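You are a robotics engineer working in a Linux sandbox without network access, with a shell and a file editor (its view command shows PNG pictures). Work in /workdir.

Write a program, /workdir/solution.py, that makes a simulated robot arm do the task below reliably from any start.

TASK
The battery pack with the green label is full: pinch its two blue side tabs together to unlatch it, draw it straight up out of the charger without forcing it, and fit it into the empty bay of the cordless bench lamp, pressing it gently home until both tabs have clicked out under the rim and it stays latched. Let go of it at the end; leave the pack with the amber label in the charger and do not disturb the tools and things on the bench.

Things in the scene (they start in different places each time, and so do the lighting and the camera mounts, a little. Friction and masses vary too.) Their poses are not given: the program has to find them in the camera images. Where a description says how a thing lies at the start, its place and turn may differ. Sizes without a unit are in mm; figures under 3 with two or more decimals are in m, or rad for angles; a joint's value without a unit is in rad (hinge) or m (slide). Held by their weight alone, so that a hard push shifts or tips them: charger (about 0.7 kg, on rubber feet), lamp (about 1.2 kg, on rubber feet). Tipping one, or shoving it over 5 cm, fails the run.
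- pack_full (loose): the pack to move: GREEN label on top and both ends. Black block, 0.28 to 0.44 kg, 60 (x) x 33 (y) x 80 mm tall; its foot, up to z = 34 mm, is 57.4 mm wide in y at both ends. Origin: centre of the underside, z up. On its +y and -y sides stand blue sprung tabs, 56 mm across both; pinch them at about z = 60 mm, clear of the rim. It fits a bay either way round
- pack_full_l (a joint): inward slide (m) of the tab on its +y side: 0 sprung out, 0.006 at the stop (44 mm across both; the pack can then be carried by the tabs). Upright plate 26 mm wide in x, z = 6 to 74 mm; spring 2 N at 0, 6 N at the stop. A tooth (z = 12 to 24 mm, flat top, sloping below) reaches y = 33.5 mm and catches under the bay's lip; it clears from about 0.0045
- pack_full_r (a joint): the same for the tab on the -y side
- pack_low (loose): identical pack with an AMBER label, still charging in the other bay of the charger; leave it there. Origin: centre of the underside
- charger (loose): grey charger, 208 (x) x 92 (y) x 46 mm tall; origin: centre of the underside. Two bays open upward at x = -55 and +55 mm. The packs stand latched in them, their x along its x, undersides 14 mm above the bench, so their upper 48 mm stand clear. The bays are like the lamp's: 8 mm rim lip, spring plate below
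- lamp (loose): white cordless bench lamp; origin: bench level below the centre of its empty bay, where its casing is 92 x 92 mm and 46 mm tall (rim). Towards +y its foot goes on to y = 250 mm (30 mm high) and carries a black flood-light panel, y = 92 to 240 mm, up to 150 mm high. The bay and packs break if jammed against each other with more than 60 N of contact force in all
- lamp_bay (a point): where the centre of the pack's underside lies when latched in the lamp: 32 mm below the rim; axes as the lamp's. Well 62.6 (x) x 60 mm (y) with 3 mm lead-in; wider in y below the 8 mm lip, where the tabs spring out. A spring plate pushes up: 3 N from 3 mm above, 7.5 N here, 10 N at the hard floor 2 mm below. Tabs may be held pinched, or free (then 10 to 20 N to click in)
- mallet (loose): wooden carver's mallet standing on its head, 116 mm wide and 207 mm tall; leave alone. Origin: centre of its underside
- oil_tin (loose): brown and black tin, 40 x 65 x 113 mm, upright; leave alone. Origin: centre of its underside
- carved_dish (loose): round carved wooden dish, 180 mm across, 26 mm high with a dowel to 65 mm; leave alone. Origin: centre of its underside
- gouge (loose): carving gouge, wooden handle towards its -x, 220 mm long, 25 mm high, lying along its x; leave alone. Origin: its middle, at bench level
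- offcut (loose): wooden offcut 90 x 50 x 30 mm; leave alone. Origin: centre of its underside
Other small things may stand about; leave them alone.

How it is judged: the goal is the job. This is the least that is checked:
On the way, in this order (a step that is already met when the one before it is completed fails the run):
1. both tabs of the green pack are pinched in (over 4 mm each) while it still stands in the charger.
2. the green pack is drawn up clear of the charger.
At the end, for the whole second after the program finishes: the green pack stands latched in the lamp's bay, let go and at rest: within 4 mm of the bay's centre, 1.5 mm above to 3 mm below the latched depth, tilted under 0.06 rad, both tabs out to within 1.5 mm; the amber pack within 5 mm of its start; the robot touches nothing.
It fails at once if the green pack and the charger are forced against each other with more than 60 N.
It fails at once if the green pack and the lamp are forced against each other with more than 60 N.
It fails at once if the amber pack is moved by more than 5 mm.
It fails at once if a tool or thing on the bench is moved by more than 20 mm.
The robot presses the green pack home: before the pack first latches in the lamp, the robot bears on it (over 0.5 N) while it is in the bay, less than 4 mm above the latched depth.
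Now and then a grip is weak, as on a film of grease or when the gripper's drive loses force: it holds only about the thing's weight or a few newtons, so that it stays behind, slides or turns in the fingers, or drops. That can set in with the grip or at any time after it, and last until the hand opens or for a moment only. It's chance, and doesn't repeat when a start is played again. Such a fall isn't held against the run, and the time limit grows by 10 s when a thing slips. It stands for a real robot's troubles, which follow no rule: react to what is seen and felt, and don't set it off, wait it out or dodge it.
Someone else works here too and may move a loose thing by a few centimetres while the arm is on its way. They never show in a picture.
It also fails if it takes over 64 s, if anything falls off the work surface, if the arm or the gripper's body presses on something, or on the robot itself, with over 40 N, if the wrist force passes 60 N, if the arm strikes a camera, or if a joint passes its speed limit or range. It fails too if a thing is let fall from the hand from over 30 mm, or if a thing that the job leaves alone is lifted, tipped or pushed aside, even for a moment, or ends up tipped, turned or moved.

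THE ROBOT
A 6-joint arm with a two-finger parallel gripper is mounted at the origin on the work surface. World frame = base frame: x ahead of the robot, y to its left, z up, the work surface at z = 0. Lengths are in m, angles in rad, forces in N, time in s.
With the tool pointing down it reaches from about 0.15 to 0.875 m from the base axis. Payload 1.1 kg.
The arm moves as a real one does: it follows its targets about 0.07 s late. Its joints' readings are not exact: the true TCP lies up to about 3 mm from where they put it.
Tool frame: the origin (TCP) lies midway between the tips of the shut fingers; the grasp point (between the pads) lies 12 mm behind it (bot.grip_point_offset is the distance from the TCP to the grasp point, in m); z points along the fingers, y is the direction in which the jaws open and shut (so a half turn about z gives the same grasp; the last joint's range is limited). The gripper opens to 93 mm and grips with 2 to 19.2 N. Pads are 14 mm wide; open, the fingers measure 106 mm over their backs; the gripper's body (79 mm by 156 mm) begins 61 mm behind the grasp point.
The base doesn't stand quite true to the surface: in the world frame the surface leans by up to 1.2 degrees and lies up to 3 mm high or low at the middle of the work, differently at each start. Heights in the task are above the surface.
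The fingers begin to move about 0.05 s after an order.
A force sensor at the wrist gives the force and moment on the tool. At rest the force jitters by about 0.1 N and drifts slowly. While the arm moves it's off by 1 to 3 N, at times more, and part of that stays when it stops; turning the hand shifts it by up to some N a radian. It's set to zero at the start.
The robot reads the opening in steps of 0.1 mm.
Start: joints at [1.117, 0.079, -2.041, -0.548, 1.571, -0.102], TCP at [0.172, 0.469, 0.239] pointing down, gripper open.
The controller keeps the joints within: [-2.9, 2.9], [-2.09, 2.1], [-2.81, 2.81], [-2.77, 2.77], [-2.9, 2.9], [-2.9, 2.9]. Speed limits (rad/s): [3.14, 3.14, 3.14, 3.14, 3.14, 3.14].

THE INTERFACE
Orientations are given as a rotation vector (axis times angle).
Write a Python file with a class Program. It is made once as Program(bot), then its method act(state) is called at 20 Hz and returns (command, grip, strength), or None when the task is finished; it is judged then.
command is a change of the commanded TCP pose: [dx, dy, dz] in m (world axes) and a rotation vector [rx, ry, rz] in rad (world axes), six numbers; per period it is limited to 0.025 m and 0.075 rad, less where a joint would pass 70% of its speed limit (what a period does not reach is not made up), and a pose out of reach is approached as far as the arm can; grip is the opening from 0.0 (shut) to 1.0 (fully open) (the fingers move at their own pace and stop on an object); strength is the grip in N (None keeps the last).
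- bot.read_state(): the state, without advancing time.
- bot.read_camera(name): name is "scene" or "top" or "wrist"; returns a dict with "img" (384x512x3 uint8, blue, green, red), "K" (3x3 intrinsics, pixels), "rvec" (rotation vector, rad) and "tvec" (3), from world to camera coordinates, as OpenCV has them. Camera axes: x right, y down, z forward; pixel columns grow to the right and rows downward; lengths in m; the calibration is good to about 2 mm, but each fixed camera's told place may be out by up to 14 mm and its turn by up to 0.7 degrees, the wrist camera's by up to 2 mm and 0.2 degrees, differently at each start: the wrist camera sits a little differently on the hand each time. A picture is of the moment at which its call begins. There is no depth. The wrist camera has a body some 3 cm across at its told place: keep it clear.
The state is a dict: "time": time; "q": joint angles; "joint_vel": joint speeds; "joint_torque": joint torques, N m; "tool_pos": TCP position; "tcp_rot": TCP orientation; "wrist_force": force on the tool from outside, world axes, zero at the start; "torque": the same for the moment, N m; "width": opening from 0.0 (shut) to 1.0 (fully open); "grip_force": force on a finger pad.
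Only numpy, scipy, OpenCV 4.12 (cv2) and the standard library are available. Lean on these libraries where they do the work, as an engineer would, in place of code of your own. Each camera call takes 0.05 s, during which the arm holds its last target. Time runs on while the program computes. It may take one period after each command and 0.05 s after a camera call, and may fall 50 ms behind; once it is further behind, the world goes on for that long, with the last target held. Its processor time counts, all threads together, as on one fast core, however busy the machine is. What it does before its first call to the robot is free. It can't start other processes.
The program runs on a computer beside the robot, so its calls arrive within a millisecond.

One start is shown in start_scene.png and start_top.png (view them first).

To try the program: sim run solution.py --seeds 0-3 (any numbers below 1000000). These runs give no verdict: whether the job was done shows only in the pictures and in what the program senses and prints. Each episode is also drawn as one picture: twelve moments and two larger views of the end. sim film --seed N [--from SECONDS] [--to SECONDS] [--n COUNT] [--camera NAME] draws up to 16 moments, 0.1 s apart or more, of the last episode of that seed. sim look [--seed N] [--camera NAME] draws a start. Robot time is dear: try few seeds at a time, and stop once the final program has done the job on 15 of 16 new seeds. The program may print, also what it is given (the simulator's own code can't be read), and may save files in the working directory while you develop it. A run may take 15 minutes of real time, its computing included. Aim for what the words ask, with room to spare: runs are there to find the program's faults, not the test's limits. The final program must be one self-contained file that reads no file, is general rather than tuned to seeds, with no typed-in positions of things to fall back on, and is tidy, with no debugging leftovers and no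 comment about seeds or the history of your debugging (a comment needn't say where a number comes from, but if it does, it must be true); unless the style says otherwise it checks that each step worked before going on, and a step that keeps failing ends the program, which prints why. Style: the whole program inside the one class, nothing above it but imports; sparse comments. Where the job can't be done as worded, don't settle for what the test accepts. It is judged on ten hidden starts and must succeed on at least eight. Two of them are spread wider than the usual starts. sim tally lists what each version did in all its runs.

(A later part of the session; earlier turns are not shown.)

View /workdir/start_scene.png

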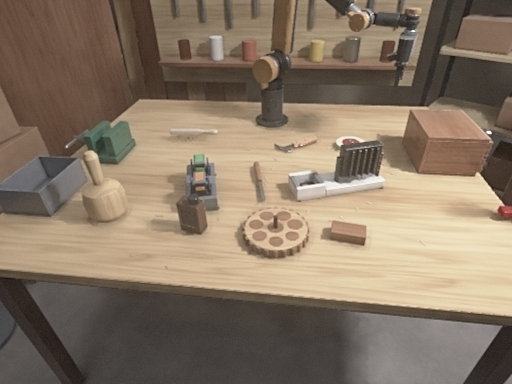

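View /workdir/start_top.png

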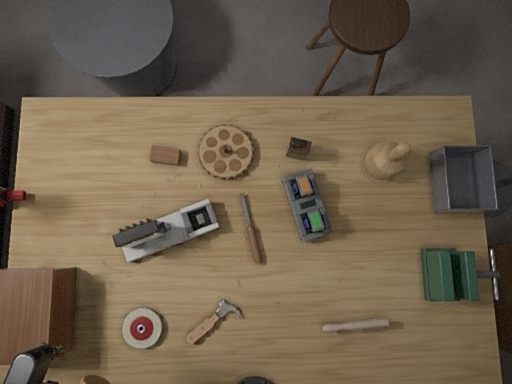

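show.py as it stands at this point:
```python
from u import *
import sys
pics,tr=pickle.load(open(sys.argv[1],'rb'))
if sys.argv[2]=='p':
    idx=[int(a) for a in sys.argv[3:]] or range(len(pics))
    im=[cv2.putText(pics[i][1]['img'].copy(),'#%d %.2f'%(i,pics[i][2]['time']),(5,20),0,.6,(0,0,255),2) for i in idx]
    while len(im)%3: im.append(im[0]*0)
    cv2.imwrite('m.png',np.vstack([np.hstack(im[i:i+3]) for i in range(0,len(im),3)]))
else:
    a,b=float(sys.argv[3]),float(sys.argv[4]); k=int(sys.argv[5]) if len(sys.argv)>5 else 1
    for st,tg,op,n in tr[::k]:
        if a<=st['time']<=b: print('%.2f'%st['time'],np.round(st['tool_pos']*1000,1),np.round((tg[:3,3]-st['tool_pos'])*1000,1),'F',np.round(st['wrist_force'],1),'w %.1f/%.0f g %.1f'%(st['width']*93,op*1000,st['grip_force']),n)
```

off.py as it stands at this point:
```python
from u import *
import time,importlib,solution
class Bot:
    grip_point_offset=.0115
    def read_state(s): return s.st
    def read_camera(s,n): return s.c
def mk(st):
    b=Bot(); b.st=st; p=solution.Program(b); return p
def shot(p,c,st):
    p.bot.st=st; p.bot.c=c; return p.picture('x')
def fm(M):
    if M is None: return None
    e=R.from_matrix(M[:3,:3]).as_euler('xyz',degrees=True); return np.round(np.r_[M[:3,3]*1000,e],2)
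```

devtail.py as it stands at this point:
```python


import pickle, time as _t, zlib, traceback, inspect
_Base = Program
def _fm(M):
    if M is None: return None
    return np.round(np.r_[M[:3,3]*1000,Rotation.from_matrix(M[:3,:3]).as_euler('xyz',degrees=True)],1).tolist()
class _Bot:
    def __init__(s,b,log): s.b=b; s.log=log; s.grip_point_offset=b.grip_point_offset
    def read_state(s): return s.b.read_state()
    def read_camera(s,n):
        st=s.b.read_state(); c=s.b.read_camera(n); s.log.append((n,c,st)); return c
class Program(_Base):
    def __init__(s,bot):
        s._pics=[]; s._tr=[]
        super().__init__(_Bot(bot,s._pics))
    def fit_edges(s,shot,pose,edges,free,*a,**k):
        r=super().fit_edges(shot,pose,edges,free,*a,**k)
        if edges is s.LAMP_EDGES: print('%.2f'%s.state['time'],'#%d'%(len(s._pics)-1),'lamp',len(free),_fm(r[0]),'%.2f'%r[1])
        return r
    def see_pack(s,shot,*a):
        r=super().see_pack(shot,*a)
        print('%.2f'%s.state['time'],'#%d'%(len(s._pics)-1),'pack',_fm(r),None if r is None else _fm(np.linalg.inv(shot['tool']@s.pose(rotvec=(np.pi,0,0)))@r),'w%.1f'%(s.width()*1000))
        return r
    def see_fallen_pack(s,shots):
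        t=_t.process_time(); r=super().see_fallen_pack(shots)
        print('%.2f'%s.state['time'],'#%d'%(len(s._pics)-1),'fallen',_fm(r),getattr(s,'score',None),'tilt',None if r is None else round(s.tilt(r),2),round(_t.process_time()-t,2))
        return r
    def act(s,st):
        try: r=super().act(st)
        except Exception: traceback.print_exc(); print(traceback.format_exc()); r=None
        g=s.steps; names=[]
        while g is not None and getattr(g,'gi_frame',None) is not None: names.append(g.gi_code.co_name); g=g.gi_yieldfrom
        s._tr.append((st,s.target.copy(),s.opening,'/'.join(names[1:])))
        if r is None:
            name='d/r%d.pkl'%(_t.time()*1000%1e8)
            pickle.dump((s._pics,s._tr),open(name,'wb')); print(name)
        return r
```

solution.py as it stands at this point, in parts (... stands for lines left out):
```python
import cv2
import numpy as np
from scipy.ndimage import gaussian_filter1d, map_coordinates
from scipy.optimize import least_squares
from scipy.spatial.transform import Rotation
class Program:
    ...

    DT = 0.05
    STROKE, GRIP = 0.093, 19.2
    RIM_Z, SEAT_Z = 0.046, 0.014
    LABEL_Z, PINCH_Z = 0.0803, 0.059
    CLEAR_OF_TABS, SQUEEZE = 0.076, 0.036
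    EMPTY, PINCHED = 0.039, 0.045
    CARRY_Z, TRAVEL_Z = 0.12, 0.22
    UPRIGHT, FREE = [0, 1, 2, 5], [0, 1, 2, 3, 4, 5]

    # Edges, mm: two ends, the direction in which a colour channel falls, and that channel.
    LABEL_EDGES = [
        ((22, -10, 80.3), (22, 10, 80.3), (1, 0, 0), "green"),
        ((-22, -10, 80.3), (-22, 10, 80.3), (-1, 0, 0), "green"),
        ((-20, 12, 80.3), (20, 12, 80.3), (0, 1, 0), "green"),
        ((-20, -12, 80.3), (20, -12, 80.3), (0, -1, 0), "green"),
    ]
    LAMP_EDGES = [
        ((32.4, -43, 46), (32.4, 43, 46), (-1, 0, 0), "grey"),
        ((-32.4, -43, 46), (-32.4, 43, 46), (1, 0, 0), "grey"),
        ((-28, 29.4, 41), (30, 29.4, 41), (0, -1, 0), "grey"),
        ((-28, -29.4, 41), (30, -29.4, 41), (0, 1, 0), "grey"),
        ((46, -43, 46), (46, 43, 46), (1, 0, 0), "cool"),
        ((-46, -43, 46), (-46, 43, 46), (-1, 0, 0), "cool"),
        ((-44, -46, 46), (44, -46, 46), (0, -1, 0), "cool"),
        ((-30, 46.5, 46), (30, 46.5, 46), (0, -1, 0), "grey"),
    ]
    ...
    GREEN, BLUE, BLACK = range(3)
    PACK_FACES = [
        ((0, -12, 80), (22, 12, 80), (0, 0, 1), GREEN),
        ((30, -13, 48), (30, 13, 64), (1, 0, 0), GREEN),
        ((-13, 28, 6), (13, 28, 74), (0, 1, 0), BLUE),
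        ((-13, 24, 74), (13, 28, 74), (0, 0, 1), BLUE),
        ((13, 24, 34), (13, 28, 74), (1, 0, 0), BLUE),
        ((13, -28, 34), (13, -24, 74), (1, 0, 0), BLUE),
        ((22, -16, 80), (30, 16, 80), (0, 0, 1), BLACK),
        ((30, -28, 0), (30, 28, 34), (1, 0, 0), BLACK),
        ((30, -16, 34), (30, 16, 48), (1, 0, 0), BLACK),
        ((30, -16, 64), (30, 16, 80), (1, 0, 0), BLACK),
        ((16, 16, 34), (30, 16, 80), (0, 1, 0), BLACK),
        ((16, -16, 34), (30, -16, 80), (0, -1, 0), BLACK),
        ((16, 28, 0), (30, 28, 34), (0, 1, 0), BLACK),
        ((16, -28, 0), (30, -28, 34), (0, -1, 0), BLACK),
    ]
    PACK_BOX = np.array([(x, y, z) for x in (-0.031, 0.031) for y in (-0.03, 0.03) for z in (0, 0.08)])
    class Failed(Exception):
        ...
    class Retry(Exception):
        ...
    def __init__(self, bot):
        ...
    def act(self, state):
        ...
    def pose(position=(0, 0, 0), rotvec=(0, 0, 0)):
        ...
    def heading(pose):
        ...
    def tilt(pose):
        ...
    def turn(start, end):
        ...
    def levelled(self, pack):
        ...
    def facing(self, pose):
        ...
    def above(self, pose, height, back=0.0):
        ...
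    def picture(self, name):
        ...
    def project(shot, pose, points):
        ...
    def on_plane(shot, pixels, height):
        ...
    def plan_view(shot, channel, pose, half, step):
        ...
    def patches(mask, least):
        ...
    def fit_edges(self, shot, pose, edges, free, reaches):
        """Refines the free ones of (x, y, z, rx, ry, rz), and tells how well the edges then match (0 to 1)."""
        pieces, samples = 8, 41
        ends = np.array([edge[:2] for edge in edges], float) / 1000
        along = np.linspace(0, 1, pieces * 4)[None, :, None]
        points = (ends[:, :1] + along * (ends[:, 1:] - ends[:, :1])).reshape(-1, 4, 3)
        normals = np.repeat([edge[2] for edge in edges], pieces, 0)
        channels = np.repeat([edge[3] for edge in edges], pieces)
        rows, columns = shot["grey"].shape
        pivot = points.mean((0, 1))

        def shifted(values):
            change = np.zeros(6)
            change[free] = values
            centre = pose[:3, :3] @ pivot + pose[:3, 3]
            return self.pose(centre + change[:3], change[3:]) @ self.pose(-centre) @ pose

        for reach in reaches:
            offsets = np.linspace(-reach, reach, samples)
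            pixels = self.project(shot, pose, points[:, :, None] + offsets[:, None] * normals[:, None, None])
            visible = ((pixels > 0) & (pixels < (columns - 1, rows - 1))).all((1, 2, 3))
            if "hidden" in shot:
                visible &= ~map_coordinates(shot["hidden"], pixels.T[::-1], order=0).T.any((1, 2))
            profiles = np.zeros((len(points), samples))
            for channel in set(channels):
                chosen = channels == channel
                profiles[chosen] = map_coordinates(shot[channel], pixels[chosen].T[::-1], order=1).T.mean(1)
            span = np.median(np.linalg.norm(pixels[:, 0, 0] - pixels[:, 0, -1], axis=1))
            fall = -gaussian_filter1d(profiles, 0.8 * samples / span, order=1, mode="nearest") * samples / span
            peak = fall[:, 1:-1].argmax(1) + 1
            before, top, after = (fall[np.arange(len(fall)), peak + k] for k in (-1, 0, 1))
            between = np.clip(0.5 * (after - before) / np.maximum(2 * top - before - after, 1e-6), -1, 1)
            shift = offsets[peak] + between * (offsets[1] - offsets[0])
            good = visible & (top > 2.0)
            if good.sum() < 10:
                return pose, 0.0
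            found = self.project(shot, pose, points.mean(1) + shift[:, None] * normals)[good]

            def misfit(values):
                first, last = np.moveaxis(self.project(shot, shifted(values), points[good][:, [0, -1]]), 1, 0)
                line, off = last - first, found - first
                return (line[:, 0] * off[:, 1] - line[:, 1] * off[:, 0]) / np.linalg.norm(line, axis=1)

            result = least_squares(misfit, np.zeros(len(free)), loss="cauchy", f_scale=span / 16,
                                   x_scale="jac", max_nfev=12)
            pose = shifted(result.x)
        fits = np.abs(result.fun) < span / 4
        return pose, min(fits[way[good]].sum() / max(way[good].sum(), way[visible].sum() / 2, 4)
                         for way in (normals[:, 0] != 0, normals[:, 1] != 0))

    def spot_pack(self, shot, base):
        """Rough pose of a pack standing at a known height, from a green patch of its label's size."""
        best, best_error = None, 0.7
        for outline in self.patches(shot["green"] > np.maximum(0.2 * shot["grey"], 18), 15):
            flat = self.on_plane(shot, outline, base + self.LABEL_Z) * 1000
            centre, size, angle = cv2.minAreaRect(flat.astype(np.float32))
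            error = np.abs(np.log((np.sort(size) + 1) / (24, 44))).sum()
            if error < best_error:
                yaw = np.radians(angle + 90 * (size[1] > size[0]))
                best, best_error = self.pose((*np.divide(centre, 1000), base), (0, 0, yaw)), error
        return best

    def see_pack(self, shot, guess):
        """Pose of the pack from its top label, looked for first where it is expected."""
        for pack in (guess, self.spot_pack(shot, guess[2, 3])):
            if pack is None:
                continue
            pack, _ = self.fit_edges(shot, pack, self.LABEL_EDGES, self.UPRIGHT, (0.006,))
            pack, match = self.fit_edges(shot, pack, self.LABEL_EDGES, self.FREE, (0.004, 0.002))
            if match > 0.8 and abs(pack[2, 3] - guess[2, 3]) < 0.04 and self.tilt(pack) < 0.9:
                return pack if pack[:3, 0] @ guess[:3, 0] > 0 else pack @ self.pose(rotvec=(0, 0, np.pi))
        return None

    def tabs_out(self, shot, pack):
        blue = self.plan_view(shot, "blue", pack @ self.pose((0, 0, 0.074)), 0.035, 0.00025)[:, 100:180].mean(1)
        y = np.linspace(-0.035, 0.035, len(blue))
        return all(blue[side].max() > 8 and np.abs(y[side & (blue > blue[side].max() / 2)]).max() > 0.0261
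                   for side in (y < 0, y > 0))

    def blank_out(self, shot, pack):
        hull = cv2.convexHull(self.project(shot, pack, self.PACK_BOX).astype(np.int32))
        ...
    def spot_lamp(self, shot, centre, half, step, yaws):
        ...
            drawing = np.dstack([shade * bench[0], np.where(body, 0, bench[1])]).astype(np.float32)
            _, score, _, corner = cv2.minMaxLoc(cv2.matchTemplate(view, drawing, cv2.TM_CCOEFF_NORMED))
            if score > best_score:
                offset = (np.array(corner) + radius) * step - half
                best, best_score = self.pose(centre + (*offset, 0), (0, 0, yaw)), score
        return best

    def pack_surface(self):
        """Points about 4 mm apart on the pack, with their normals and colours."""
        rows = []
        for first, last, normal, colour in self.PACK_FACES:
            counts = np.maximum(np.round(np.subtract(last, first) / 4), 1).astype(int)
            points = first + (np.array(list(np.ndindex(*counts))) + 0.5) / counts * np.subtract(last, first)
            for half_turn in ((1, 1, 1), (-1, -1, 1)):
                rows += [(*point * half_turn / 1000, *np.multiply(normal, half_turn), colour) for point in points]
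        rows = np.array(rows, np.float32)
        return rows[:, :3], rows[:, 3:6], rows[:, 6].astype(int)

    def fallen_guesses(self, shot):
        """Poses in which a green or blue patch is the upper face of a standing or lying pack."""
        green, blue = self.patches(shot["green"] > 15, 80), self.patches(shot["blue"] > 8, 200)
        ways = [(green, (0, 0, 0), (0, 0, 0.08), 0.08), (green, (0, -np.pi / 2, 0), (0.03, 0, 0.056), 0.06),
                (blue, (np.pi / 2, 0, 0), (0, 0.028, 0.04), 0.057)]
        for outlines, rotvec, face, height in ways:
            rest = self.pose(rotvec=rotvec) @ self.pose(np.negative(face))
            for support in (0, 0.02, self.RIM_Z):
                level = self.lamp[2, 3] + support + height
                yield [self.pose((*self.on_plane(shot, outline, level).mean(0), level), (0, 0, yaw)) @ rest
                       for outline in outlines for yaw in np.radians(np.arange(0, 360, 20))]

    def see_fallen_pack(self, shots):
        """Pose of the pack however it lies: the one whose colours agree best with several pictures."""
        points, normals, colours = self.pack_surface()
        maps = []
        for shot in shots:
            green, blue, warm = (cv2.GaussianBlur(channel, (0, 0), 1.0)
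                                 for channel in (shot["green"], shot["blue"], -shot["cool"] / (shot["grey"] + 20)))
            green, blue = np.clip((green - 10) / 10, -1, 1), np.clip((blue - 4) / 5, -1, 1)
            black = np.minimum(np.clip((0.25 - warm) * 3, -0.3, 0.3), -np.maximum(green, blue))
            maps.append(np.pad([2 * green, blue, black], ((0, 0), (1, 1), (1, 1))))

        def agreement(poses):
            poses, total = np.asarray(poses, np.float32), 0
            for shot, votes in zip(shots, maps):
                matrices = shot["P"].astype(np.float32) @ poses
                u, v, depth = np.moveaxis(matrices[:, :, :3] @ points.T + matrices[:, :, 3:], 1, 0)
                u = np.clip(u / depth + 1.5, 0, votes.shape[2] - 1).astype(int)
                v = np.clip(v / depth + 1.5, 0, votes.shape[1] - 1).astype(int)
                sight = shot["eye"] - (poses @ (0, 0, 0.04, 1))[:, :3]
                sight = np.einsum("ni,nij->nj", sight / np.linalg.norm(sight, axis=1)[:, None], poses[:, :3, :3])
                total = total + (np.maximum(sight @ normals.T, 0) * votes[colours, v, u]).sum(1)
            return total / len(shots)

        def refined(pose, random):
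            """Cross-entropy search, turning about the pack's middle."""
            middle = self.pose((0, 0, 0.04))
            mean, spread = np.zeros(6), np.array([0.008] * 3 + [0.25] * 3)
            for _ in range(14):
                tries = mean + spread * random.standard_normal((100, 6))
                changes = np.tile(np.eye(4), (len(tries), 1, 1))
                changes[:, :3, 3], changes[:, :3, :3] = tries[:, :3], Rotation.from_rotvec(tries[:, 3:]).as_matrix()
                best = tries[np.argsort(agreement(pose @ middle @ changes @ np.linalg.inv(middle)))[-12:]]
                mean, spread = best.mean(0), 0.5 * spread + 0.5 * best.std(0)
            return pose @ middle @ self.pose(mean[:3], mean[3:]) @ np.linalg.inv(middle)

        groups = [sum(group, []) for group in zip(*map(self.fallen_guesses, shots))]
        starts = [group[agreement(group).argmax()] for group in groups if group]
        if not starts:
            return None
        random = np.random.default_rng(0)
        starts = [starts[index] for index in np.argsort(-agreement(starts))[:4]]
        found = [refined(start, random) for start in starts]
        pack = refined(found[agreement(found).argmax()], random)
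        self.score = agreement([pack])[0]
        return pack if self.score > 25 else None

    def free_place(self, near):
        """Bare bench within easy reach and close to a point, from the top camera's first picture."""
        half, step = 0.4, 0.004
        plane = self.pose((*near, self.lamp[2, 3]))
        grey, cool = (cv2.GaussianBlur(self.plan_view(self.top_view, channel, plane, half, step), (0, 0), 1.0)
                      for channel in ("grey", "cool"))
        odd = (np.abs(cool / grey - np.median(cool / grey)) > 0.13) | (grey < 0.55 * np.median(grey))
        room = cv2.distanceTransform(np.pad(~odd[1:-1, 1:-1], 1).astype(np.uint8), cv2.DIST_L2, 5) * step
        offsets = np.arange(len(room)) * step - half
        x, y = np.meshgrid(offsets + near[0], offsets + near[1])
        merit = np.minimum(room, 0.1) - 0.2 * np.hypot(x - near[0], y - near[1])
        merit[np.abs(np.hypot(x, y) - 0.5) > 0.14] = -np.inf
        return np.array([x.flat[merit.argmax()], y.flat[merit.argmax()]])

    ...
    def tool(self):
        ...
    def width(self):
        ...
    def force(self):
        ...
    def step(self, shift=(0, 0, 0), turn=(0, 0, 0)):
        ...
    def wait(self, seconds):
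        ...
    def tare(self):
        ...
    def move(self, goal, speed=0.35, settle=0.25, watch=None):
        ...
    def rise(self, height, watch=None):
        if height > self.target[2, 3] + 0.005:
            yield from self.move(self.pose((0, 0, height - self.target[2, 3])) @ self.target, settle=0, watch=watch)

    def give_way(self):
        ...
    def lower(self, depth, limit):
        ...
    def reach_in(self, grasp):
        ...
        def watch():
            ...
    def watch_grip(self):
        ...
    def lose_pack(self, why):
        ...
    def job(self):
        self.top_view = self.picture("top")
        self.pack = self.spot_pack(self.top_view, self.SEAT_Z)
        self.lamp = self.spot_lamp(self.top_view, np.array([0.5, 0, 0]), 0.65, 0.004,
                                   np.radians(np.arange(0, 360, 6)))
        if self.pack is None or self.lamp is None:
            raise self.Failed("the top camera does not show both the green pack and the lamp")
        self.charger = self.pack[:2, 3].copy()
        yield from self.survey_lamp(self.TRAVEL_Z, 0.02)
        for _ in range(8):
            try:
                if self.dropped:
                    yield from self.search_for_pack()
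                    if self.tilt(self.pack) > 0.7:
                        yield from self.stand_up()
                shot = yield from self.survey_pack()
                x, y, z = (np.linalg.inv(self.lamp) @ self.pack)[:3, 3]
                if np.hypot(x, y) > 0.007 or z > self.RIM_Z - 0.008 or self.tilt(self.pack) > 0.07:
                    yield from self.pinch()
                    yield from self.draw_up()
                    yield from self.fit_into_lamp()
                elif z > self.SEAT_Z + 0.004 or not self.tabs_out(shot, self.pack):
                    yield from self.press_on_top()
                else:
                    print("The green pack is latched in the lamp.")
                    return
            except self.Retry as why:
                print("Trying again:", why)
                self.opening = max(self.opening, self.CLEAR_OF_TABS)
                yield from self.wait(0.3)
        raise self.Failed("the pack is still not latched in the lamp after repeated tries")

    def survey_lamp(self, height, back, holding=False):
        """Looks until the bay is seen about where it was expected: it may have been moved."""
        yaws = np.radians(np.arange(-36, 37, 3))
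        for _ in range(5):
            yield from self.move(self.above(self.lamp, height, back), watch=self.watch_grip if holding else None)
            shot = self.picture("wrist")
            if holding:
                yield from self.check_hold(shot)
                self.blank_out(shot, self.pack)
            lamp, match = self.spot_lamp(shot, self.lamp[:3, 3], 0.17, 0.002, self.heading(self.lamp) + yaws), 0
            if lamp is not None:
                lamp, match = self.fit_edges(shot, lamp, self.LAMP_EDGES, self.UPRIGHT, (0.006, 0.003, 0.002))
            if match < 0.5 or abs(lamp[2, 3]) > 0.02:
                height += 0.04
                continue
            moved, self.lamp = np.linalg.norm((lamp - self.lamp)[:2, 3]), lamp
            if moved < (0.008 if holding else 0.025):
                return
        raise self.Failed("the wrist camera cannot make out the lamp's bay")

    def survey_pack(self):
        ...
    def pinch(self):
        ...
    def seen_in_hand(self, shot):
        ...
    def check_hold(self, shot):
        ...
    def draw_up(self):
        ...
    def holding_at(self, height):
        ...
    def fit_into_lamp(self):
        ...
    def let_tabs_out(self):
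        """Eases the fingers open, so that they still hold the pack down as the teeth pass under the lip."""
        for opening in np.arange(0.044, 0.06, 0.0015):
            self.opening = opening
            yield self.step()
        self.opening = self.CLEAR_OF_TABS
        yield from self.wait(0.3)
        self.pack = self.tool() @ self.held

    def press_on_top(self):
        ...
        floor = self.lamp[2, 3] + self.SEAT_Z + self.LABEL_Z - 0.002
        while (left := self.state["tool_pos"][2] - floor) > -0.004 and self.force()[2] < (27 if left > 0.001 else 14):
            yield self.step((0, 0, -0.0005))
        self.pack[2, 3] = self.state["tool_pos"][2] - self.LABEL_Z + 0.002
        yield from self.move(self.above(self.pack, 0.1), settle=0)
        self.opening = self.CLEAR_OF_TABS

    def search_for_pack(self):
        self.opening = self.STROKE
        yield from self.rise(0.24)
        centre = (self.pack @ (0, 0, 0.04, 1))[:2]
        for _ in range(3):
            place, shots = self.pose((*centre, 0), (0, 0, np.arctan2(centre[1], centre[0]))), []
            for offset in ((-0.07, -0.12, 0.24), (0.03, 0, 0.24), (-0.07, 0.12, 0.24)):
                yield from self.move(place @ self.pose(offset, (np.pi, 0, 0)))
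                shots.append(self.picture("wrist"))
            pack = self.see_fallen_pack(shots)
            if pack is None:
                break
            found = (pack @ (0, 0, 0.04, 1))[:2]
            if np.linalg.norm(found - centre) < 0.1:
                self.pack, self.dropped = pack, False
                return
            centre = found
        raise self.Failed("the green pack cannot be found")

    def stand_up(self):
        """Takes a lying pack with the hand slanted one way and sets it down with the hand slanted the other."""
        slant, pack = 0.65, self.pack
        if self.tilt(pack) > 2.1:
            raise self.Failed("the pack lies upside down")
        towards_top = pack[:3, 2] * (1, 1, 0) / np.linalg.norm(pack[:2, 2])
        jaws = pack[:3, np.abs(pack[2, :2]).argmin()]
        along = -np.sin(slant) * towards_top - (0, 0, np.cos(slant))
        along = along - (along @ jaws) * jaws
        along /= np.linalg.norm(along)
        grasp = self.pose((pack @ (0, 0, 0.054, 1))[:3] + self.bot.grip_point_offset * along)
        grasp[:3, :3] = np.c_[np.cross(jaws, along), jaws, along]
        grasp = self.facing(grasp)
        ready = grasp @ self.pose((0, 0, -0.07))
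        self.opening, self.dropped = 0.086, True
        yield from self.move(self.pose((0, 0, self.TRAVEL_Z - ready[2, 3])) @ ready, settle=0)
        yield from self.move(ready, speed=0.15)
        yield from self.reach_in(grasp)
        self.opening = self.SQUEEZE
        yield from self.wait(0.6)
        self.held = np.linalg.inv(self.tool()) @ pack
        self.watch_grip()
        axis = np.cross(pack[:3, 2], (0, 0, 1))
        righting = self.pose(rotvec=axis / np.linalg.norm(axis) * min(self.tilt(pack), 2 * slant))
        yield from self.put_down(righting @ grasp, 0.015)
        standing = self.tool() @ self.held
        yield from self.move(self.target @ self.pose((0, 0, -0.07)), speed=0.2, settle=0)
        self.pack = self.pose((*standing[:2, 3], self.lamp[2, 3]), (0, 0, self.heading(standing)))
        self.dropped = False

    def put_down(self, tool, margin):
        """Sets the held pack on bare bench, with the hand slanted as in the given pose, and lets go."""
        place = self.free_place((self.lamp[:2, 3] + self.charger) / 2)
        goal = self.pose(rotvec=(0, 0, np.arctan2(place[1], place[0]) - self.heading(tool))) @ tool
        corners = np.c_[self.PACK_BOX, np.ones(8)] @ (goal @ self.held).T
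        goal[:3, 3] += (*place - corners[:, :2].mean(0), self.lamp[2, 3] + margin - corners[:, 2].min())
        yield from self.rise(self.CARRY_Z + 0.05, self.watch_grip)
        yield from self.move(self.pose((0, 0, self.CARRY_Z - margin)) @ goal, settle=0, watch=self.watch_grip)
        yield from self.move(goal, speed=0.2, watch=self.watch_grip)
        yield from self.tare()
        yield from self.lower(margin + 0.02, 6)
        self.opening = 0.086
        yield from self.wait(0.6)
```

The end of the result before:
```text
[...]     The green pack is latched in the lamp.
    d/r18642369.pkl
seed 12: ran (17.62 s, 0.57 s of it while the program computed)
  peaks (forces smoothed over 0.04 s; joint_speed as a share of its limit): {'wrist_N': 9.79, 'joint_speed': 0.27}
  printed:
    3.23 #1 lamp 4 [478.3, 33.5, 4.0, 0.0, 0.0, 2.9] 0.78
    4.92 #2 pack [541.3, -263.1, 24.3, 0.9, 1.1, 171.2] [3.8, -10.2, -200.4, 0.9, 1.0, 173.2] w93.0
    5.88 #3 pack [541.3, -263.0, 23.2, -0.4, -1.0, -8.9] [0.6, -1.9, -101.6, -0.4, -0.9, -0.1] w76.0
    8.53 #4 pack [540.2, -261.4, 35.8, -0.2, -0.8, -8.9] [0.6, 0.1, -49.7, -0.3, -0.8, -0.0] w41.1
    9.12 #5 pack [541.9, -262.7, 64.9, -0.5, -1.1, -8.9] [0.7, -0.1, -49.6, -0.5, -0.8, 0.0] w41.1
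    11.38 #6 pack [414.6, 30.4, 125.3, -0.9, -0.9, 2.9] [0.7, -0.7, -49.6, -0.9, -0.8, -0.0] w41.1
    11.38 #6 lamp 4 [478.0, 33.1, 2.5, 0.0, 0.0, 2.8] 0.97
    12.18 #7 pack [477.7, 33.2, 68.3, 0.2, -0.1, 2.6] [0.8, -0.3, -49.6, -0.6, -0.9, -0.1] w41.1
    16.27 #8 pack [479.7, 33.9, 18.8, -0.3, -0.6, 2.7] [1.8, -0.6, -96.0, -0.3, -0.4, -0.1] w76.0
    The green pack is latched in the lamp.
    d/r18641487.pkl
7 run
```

```bash
cd /workdir; python3 show.py d/r18637670.pkl p 2 3 4 6 7 9 11 13 15
```

View /workdir/m.png

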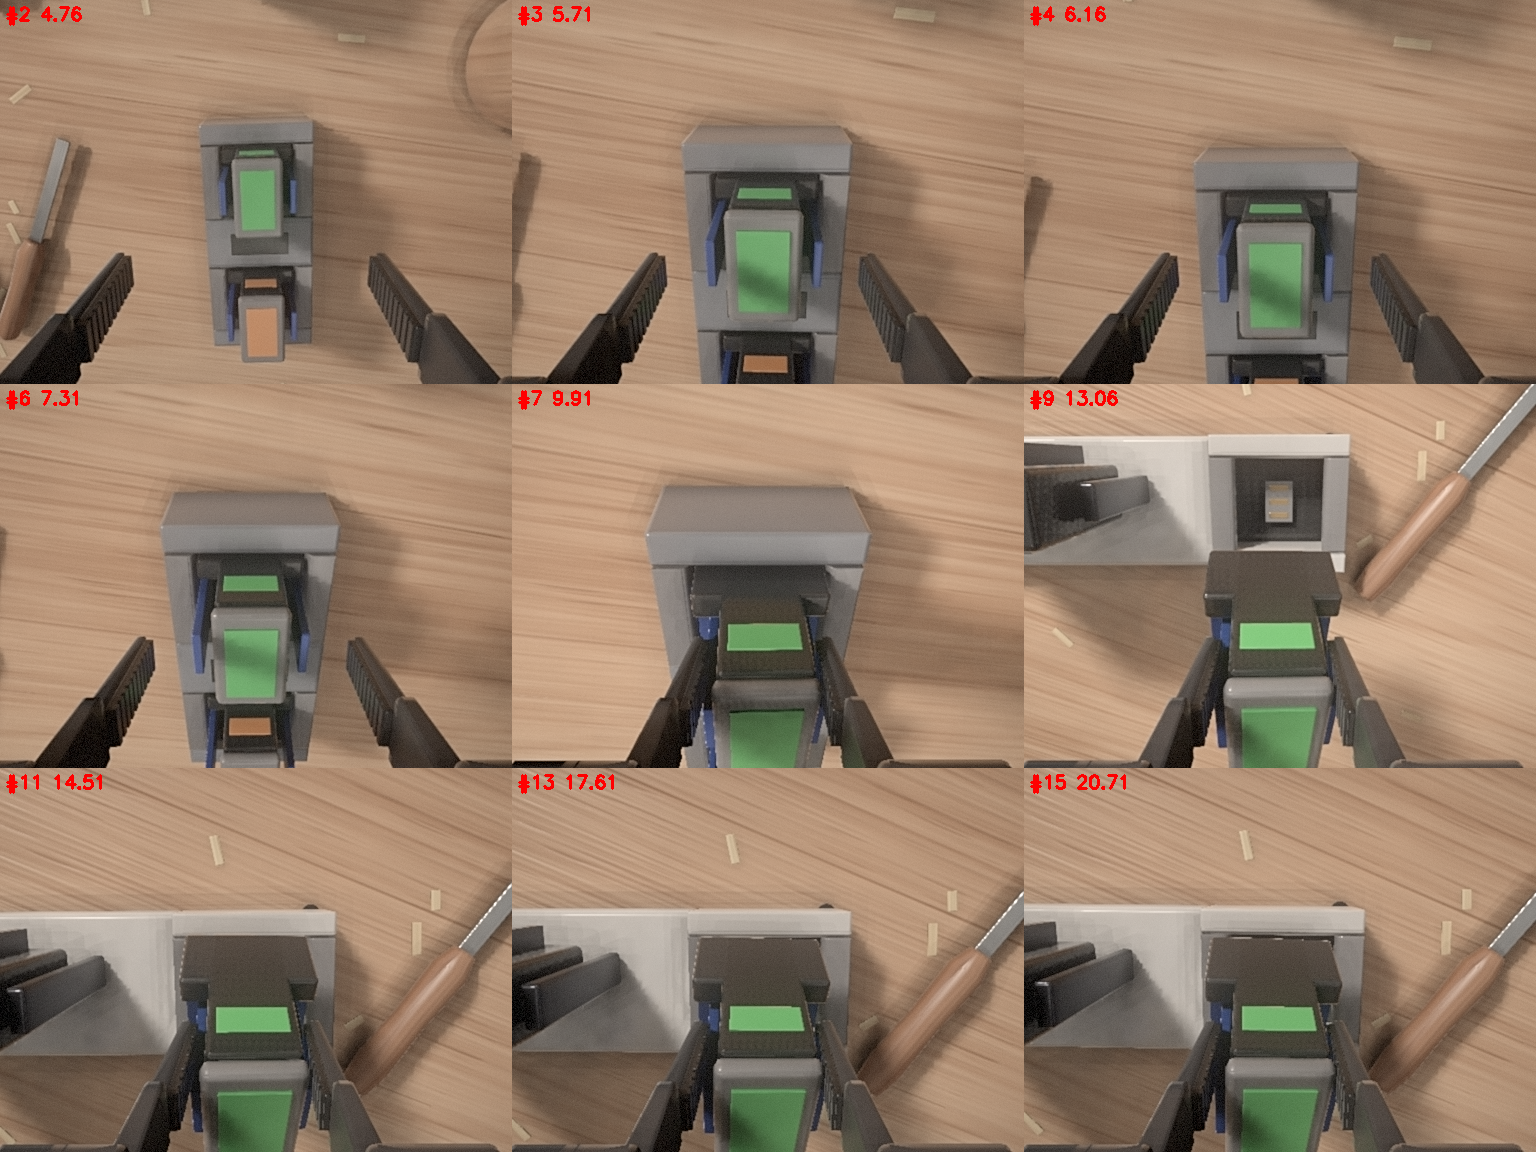

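```bash
cd /workdir; cat > t7.py <<'E'
from off import *
pics,tr=pickle.load(open('d/r18637670.pkl','rb')); p=mk(pics[0][2])
ims=[]
for i in (2,3,4,6,9,13):
    s=shot(p,*pics[i][1:]); M=T(.602,-.199,.0195,np.radians(9.8)) if i<7 else s['tool']@p.pose((-.008,0,.05),(np.pi,0,0))
    im=cv2.resize(pics[i][1]['img'],None,fx=4,fy=4,interpolation=cv2.INTER_CUBIC)
    M4,m4=p.fit_edges(s,M,p.LABEL_EDGES,p.UPRIGHT,(.006,.004,.002)); M6,m6=p.fit_edges(s,M4,p.LABEL_EDGES,p.FREE,(.004,.002)); print(i,fm(M4),m4,fm(M6),m6)
    for MM,col in ((M4,(0,0,255)),(M6,(255,0,0))):
      for e in p.LABEL_EDGES:
        a,b,n=np.array(e[:3],float)/[[1000],[1000],[1]]
        for u in p.project(s,MM,a+(b-a)*np.linspace(0,1,5)[:,None]): cv2.circle(im,tuple(np.round(u*4+1.5).astype(int)),2,col,-1)
    c=(p.project(s,M,np.array([0.012,0,.08]))*4).astype(int)
    ims.append(cv2.getRectSubPix(im,(560,640),tuple(map(float,c))))
cv2.imwrite('m.png',np.vstack([np.hstack(ims[:3]),np.hstack(ims[3:])]))
E
python3 t7.py
```

View /workdir/m.png

```text
2 [ 599.99 -199.6    20.49    0.      0.     10.02] 1.0 [ 592.04 -198.96   20.43    1.45    5.24    9.94] 1.0
3 [ 605.79 -198.82   19.71    0.      0.      9.84] 0.9166666666666666 [ 602.9  -199.04   19.45    0.21    1.78    9.79] 0.9166666666666666
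4 [ 603.63 -199.1    19.37    0.      0.      9.99] 1.0 [ 589.37 -202.28   18.95   -0.47    9.41    9.93] 1.0
6 [ 608.27 -198.22   19.31    0.      0.     10.05] 0.0 [ 608.27 -198.22   19.31    0.      0.     10.05] 0.0
9 [394.05 107.85 123.9   -0.04  -0.15  18.52] 0.0 [394.05 107.85 123.9   -0.04  -0.15  18.52] 0.0
13 [403.04 113.76  67.75   1.12  -7.1   19.43] 1.0 [427.7  128.76  73.33   6.05 -24.82  17.46] 1.0
```

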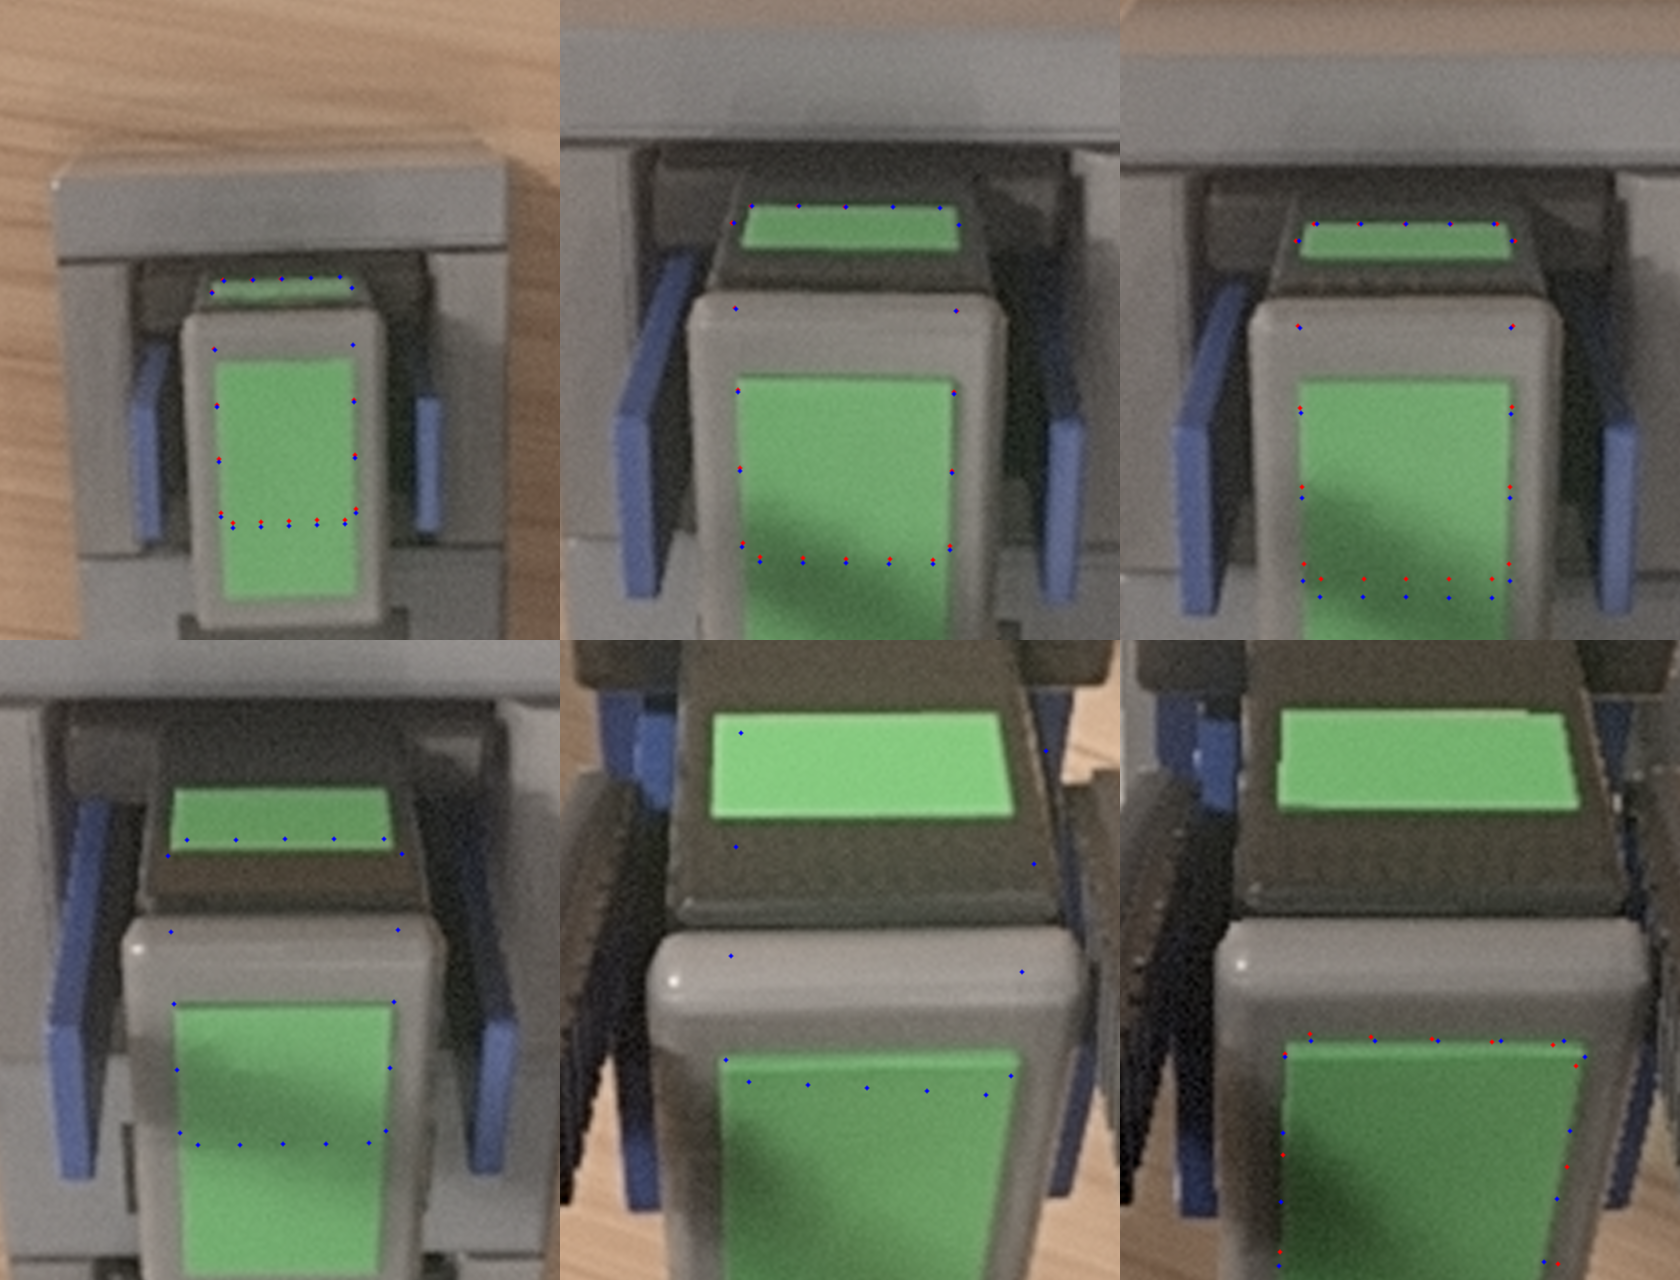

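```bash
cd /workdir; cat > t8.py <<'E'
from off import *
import glob
from scipy.ndimage import map_coordinates,gaussian_filter1d as gf
for f in sorted(glob.glob('d/r*.pkl')):
    pics,tr=pickle.load(open(f,'rb')); p=mk(pics[0][2])
    if '18637670' in f: continue
    ii=[i for i,(n,c,st) in enumerate(pics) if .42<st['width']<.46]
    for i in ii[1:3]:
        s=shot(p,*pics[i][1:]); M=p.see_pack(s,s['tool']@p.pose((0,0,.049),(np.pi,0,0)))
        out=[]
        for a,b,n in (((30.5,-10,48),(30.5,10,48),(0,0,-1)),((30.5,-10,64),(30.5,10,64),(0,0,1)),((30.5,13,51),(30.5,13,61),(0,1,0)),((30.5,-13,51),(30.5,-13,61),(0,-1,0))):
            a,b,n=np.array(a)/1000,np.array(b)/1000,np.array(n); o=np.linspace(-.006,.006,121)
            u=p.project(s,M,(a+(b-a)*np.linspace(0,1,40)[:,None])[:,None]+o[:,None]*n)
            g=-gf(map_coordinates(s['green'],u.T[::-1],order=1).mean(1),8,order=1,mode='nearest'); out.append(round(o[g.argmax()]*1000,1))
        print(f,i,'rear v',p.project(s,M,np.array([-.022,0,.0803])).round(1),np.array(out),(np.linalg.inv(s['tool'])@np.r_[s['eye'],1])[:3]*1000)
E
python3 t8.py
```

```text
d/r17807189.pkl 7 rear v [250.1 370.8] [-2.3 -0.3 -0.2 -0.2] [  76.5286    1.8117 -142.5733]
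d/r17807189.pkl 8 rear v [249.9 370.7] [-2.5  0.5 -0.1 -0.2] [  76.5288    1.8121 -142.5728]
d/r18121576.pkl 5 rear v [246.6 369.6] [-2.4 -0.5  0.1  0. ] [  76.5293    1.8125 -142.5748]
d/r18121576.pkl 6 rear v [246.6 369.2] [-2.8  0.6 -0.3  0. ] [  76.5294    1.8127 -142.5748]
d/r18122671.pkl 6 rear v [247.1 370.4] [-2.   0.2  0.1  0.1] [  76.529     1.8112 -142.5761]
d/r18122671.pkl 7 rear v [247.1 370.4] [-2.5  0.4 -0.1 -0.2] [  76.5284    1.8122 -142.5761]
d/r18123700.pkl 5 rear v [248.7 370.2] [-2.2  0.   0.1 -0.1] [  76.5286    1.8117 -142.5751]
d/r18123700.pkl 6 rear v [248.7 370. ] [-2.9  0.7  0.  -0.3] [  76.5279    1.8117 -142.5734]
d/r18126395.pkl 5 rear v [243.2 369.9] [-2.4  0.2 -0.1  0. ] [  76.5288    1.8112 -142.5738]
d/r18126395.pkl 6 rear v [243.1 369.8] [-2.7  0.5 -0.2 -0.1] [  76.5286    1.8126 -142.5723]
d/r18497064.pkl 5 rear v [249.9 370.7] [-2.5  0.6  0.1 -0.2] [  76.5282    1.812  -142.5746]
d/r18624543.pkl 5 rear v [249.3 370.3] [-1.5 -0.2 -0.2  0.2] [  76.5286    1.8113 -142.5741]
d/r18624543.pkl 6 rear v [249.2 370.3] [-1.9 -0.1 -0.1  0.1] [  76.528     1.8113 -142.5739]
d/r18624998.pkl 5 rear v [246.5 369.6] [-2.2 -0.2  0.   0. ] [  76.5284    1.8124 -142.574 ]
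d/r18624998.pkl 6 rear v [246.4 369.5] [-2.2  0.2  0.   0. ] [  76.5289    1.8122 -142.5743]
d/r18625685.pkl 5 rear v [244.6 370.3] [-2.2  0.4  0.2  0. ] [  76.5279    1.8132 -142.5743]
d/r18625685.pkl 6 rear v [244.6 370.3] [-2.3  0.6  0.  -0.1] [  76.5277    1.8124 -142.574 ]
d/r18641114.pkl 5 rear v [243.7 370.1] [-2.3  0.2  0.   0. ] [  76.529     1.8109 -142.5741]
d/r18641114.pkl 6 rear v [243.7 369.8] [-2.9  0.7 -0.1 -0.1] [  76.5289    1.8122 -142.5741]
d/r18641487.pkl 5 rear v [246.3 368.6] [-3.1  0.6 -0.1 -0.2] [  76.5282    1.8115 -142.5733]
d/r18641487.pkl 6 rear v [246.3 368.6] [-2.9  0.6  0.  -0.2] [  76.5284    1.8114 -142.5736]
d/r18642369.pkl 5 rear v [248.3 370. ] [-1.9  0.   0.   0. ] [  76.5281    1.8133 -142.5739]
d/r18642369.pkl 6 rear v [248.3 369.8] [-2.5  0.4 -0.2 -0.1] [  76.5284    1.8124 -142.5751]
```

```bash
cd /workdir; cat > ed.py <<'E'
s=open('/workdir/solution.py').read()
def rep(a,b):
    global s
    assert s.count(a)==1,(s.count(a),a)
    s=s.replace(a,b)
def cut(a,b,new):
    global s
    i=s.index(a); j=s.index(b,i) if b else len(s); s=s[:i]+new+s[j:]
def save(): open('/workdir/solution.py','w').write(s)
E
python3 - <<'E'
from ed import *
rep("and tells how well the edges then match (0 to 1).","and tells what share of each edge then matches.")
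rep("visible = ((pixels > 0) & (pixels < (columns - 1, rows - 1))).all((1, 2, 3))",
    "middles = pixels[:, :, samples // 2]\n            visible = ((middles > 2) & (middles < (columns - 3, rows - 3))).all((1, 2))")
rep("profiles[chosen] = map_coordinates(shot[channel], pixels[chosen].T[::-1], order=1).T.mean(1)",
    'values = map_coordinates(shot[channel], pixels[chosen].T[::-1], order=1, mode="nearest")\n                profiles[chosen] = values.T.mean(1)')
rep("return pose, 0.0","return pose, np.zeros(len(edges))")
cut("        fits = np.abs(result.fun)","    def spot_pack",'''        good[good] = np.abs(result.fun) < span / 4
        return pose, good.reshape(-1, pieces).mean(1)

''')
cut("    def see_pack","    def tabs_out",'''    def see_pack(self, shot, guess):
        """Pose of the pack from its top label, or None unless the whole label is seen."""
        for pack in (guess, self.spot_pack(shot, guess[2, 3])):
            if pack is None:
                continue
            pack, _ = self.fit_edges(shot, pack, self.LABEL_EDGES, self.UPRIGHT, (0.006,))
            pack, match = self.fit_edges(shot, pack, self.LABEL_EDGES, self.FREE, (0.004, 0.002, 0.002))
            label = self.plan_view(shot, "green", pack @ self.pose((0, 0, self.LABEL_Z)), 0.02, 0.001)[10:31]
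            plausible = abs(pack[2, 3] - guess[2, 3]) < 0.05 and self.tilt(pack) < 0.9
            if plausible and match.min() > 0.6 and (label > 8).mean() > 0.95:
                return pack if pack[:3, 0] @ guess[:3, 0] > 0 else pack @ self.pose(rotvec=(0, 0, np.pi))
        return None

''')
cut("            lamp, match = self.spot_lamp(","                height += 0.04",'''            lamp = self.see_lamp(shot)
            if lamp is None:
''')
rep('''        yaws = np.radians(np.arange(-36, 37, 3))
''','')
rep("    def pack_surface",'''    def see_lamp(self, shot):
        yaws = self.heading(self.lamp) + np.radians(np.arange(-36, 37, 3))
        lamp = self.spot_lamp(shot, self.lamp[:3, 3], 0.17, 0.002, yaws)
        if lamp is None:
            return None
        lamp, match = self.fit_edges(shot, lamp, self.LAMP_EDGES, self.UPRIGHT, (0.006, 0.003, 0.002))
        return lamp if match.mean() > 0.5 and abs(lamp[2, 3]) < 0.025 else None

    def pack_surface''')
rep('''        ((22, -16, 80), (30, 16, 80)''','''        ((-13, 24, 8), (13, 32, 8), (0, 0, -1), BLUE),
        ((0, -16, 0), (30, 16, 0), (0, 0, -1), BLACK),
        ((22, -16, 80), (30, 16, 80)''')
rep('''(blue, (np.pi / 2, 0, 0), (0, 0.028, 0.04), 0.057)]''','''(blue, (np.pi / 2, 0, 0), (0, 0.028, 0.04), 0.057), (blue, (np.pi, 0, 0), (0, 0.028, 0.008), 0.072)]''')
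rep('shot["blue"] > 8, 200','shot["blue"] > 8, 80')
rep("CARRY_Z, TRAVEL_Z = 0.12, 0.22","CARRY_Z, TRAVEL_Z = 0.125, 0.22")
rep('''        if height > self.target[2, 3] + 0.005:
            yield from self.move(self.pose((0, 0, height - self.target[2, 3])) @ self.target, settle=0, watch=watch)
''','''        lift = self.lamp[2, 3] + height - self.target[2, 3]
        if lift > 0.003:
            yield from self.move(self.pose((0, 0, lift)) @ self.target, settle=0, watch=watch)
''')
rep('''        self.pack = self.tool() @ self.held

    def press''','''        self.pack = self.lamp @ self.pose((0, 0, self.SEAT_Z))

    def press''')
rep('''                        yield from self.stand_up()
''','''                        yield from self.stand_up()
                        continue
''')
cut("    def search_for_pack","    def put_down",'''    def search_for_pack(self):
        self.opening = self.STROKE
        yield from self.rise(0.24)
        centre = (self.pack @ (0, 0, 0.04, 1))[:2]
        for _ in range(3):
            place, shots = self.pose((*centre, self.lamp[2, 3]), (0, 0, np.arctan2(centre[1], centre[0]))), []
            for offset in ((-0.03, 0.11, 0.24), (0.06, 0, 0.24), (-0.03, -0.11, 0.24)):
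                yield from self.move(place @ self.pose(offset, (np.pi, 0, 0)))
                shots.append(self.picture("wrist"))
            pack, score = self.see_fallen_pack(shots)
            if pack is None:
                break
            found = (pack @ (0, 0, 0.04, 1))[:2]
            if score > 25 and np.linalg.norm(found - centre) < 0.1:
                self.pack, self.dropped = pack, False
                return
            centre = found
        raise self.Failed("the green pack cannot be found")

    @staticmethod
    def slanted(jaws, slant):
        """Tool orientation with the jaws along an axis, turned about that axis from pointing down."""
        down = np.cross(jaws, np.cross(jaws, (0, 0, 1)))
        along = Rotation.from_rotvec(slant * jaws).apply(down / np.linalg.norm(down))
        return np.c_[np.cross(jaws, along), jaws, along]

    def stand_up(self):
        """Takes a lying pack with the hand slanted one way and sets it down with the hand slanted the other."""
        slant, pack = 0.65, self.pack
        upside_down = self.tilt(pack) > 2.3
        by_tabs = not upside_down and abs(pack[2, 1]) < abs(pack[2, 0])
        jaws = pack[:3, int(by_tabs)]
        towards_top = pack[:3, 2] + 0.5 * upside_down * np.r_[self.free_place() - pack[:2, 3], 0]
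        jaws = jaws if np.cross(jaws, (0, 0, 1)) @ towards_top > 0 else -jaws
        level_jaws = jaws * (1, 1, 0) / np.linalg.norm(jaws[:2])
        grasp = pack @ self.pose((0, 0, 0.054 if by_tabs else 0.04))
        grasp[:3, :3] = self.slanted(jaws, slant)
        righting = np.eye(4)
        righting[:3, :3] = self.slanted(level_jaws, max(slant - self.tilt(pack), -slant)) @ grasp[:3, :3].T
        grasp = self.facing(grasp) @ self.pose((0, 0, self.bot.grip_point_offset))
        ready = grasp @ self.pose((0, 0, -0.07))

        self.opening, self.dropped = 0.086, True
        yield from self.move(self.pose((0, 0, self.TRAVEL_Z - ready[2, 3])) @ ready, settle=0)
        yield from self.move(ready, speed=0.2)
        yield from self.reach_in(grasp)
        self.opening = self.SQUEEZE
        yield from self.wait(0.5)
        self.held = np.linalg.inv(self.tool()) @ pack
        self.watch_grip()
        yield from self.put_down(righting @ grasp, 0.015)
        self.pack = self.tool() @ self.held
        yield from self.move(self.target @ self.pose((0, 0, -0.07)), speed=0.2, settle=0)
        if not upside_down:
            self.pack = self.pose((*self.pack[:2, 3], self.lamp[2, 3]), (0, 0, self.heading(self.pack)))
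            self.dropped = False

''')
rep("self.free_place((self.lamp[:2, 3] + self.charger) / 2)","self.free_place()")
rep('''    def free_place(self, near):
        """Bare bench within easy reach and close to a point, from the top camera's first picture."""
        half, step = 0.4, 0.004
''','''    def free_place(self):
        """Bare bench between the charger and the lamp, from the top camera's first picture."""
        near, half, step = (self.lamp[:2, 3] + self.charger) / 2, 0.4, 0.004
''')
rep('''        if not starts:
            return None
''','''        if not starts:
            return None, 0
''')
rep('''        self.score = agreement([pack])[0]
        return pack if self.score > 25 else None
''','''        return pack, agreement([pack])[0]
''')
rep("the one whose colours agree best with several pictures.","the one whose colours agree best with the pictures, and how well.")
save()
d=open('devtail.py').read()
d=d.replace("'%.2f'%r[1])","(r[1]*8).astype(int))").replace("_fm(r),getattr(s,'score',None),'tilt',None if r is None else round(s.tilt(r),2)","_fm(r[0]),r[1],'tilt',None if r[0] is None else round(s.tilt(r[0]),2)")
open('devtail.py','w').write(d)
E
cat > t9.py <<'E'
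from off import *
import glob
# replay: label from deliberately wrong guesses; lamp
rng=np.random.default_rng(0); bad=tot=none=0
for f in sorted(glob.glob('d/r*.pkl')):
    pics,tr=pickle.load(open(f,'rb')); p=mk(pics[0][2]); top=shot(p,*pics[0][1:]); pk=p.spot_pack(top,.014)
    p.lamp=p.spot_lamp(top, np.array([0.5, 0.0, 0.0]), 0.65, 0.004, np.radians(np.arange(0, 360, 6)))
    s=shot(p,*pics[1][1:]); l=p.see_lamp(s); m=p.fit_edges(s,l,p.LAMP_EDGES,p.UPRIGHT,(.002,))[1]; print(f,fm(l),m.mean())
    for i,(n,c,st) in enumerate(pics):
        if n!='wrist' or st['width']<.5 or np.linalg.norm(st['tool_pos'][:2]-pk[:2,3])>.04 or st['time']>8: continue
        s=shot(p,c,st); ref=p.see_pack(s,pk)
        if ref is None: print('  none',i); continue
        for k in range(12):
            g=p.pose(rng.normal(size=3)*[.015,.008,.008])@ref@p.pose(rotvec=(0,0,rng.normal()*.06)); r=p.see_pack(s,g); tot+=1
            if r is None: none+=1
            elif np.abs(fm(r)-fm(ref))[:5].max()>1.5: bad+=1; print('  ',i,fm(r),fm(ref))
        if p.tilt(ref)>.04: print('  tilt',i,fm(ref))
print(tot,none,bad)
pics,tr=pickle.load(open('d/r18497064.pkl','rb')); p.lamp=T(.476,.219,.005,.3)
sh=[shot(p,*pics[i][1:]) for i in (6,7,8)]; t=time.process_time(); r,sc=p.see_fallen_pack(sh); print(fm(r),sc,time.process_time()-t)
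E
python3 t9.py
```

```text
d/r17807189.pkl [425.48 210.75   7.55   0.     0.    13.62] 0.921875
   3 [ 524.   -227.24   32.22   -2.6   -33.48  167.28] [ 565.41 -238.27   19.34   -1.41   -0.45  166.12]
d/r18121576.pkl [445.89 194.27   6.35   0.     0.    22.43] 0.984375
d/r18122671.pkl [583.21 206.27   1.24   0.     0.    13.64] 0.953125
d/r18123700.pkl [569.92 173.54   4.47   0.     0.     2.79] 0.90625
d/r18126395.pkl [604.65 160.17   4.71   0.     0.    -0.97] 0.859375
d/r18497064.pkl [476.36 219.03   5.01   0.     0.    19.23] 0.921875
d/r18624543.pkl [509.76 191.95   9.6    0.     0.    16.93] 0.828125
d/r18624998.pkl [434.69 219.11   5.92   0.     0.     5.95] 0.921875
   3 [542.04 -91.98  17.87  -3.58  -2.13 172.68] [544.67 -96.16  17.28  -0.82   0.02 172.72]
d/r18625685.pkl [541.42 237.7    3.11   0.     0.    16.2 ] 0.9375
d/r18637670.pkl [440.3  130.36   4.04   0.     0.    22.2 ] 0.921875
   5 [ 586.49 -210.9    21.2    -6.25    0.75    9.89] [ 584.89 -202.79   19.78   -0.26    0.8     9.91]
d/r18641114.pkl [412.62 154.13   7.77   0.     0.    16.98] 0.984375
   3 [ 534.61 -268.07   17.51   -0.42    0.64  170.27] [ 532.33 -267.51   17.57   -0.53   -0.9   170.27]
d/r18641487.pkl [478.26  33.5    4.     0.     0.     2.87] 0.90625
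   2 [ 538.17 -277.6    29.46   11.94    0.35  169.9 ] [ 541.28 -263.05   24.25    0.89    1.11  171.15]
   3 [ 540.91 -256.95   23.71   -3.9     0.05  171.13] [ 541.35 -263.01   23.17    0.39    1.03  171.13]
d/r18642369.pkl [507.41 269.5   -3.6    0.     0.    -6.91] 0.96875
348 22 6
[456.68 -13.17  73.78 173.63   0.73  46.17] 49.68802919357122 0.41629701999999824
```

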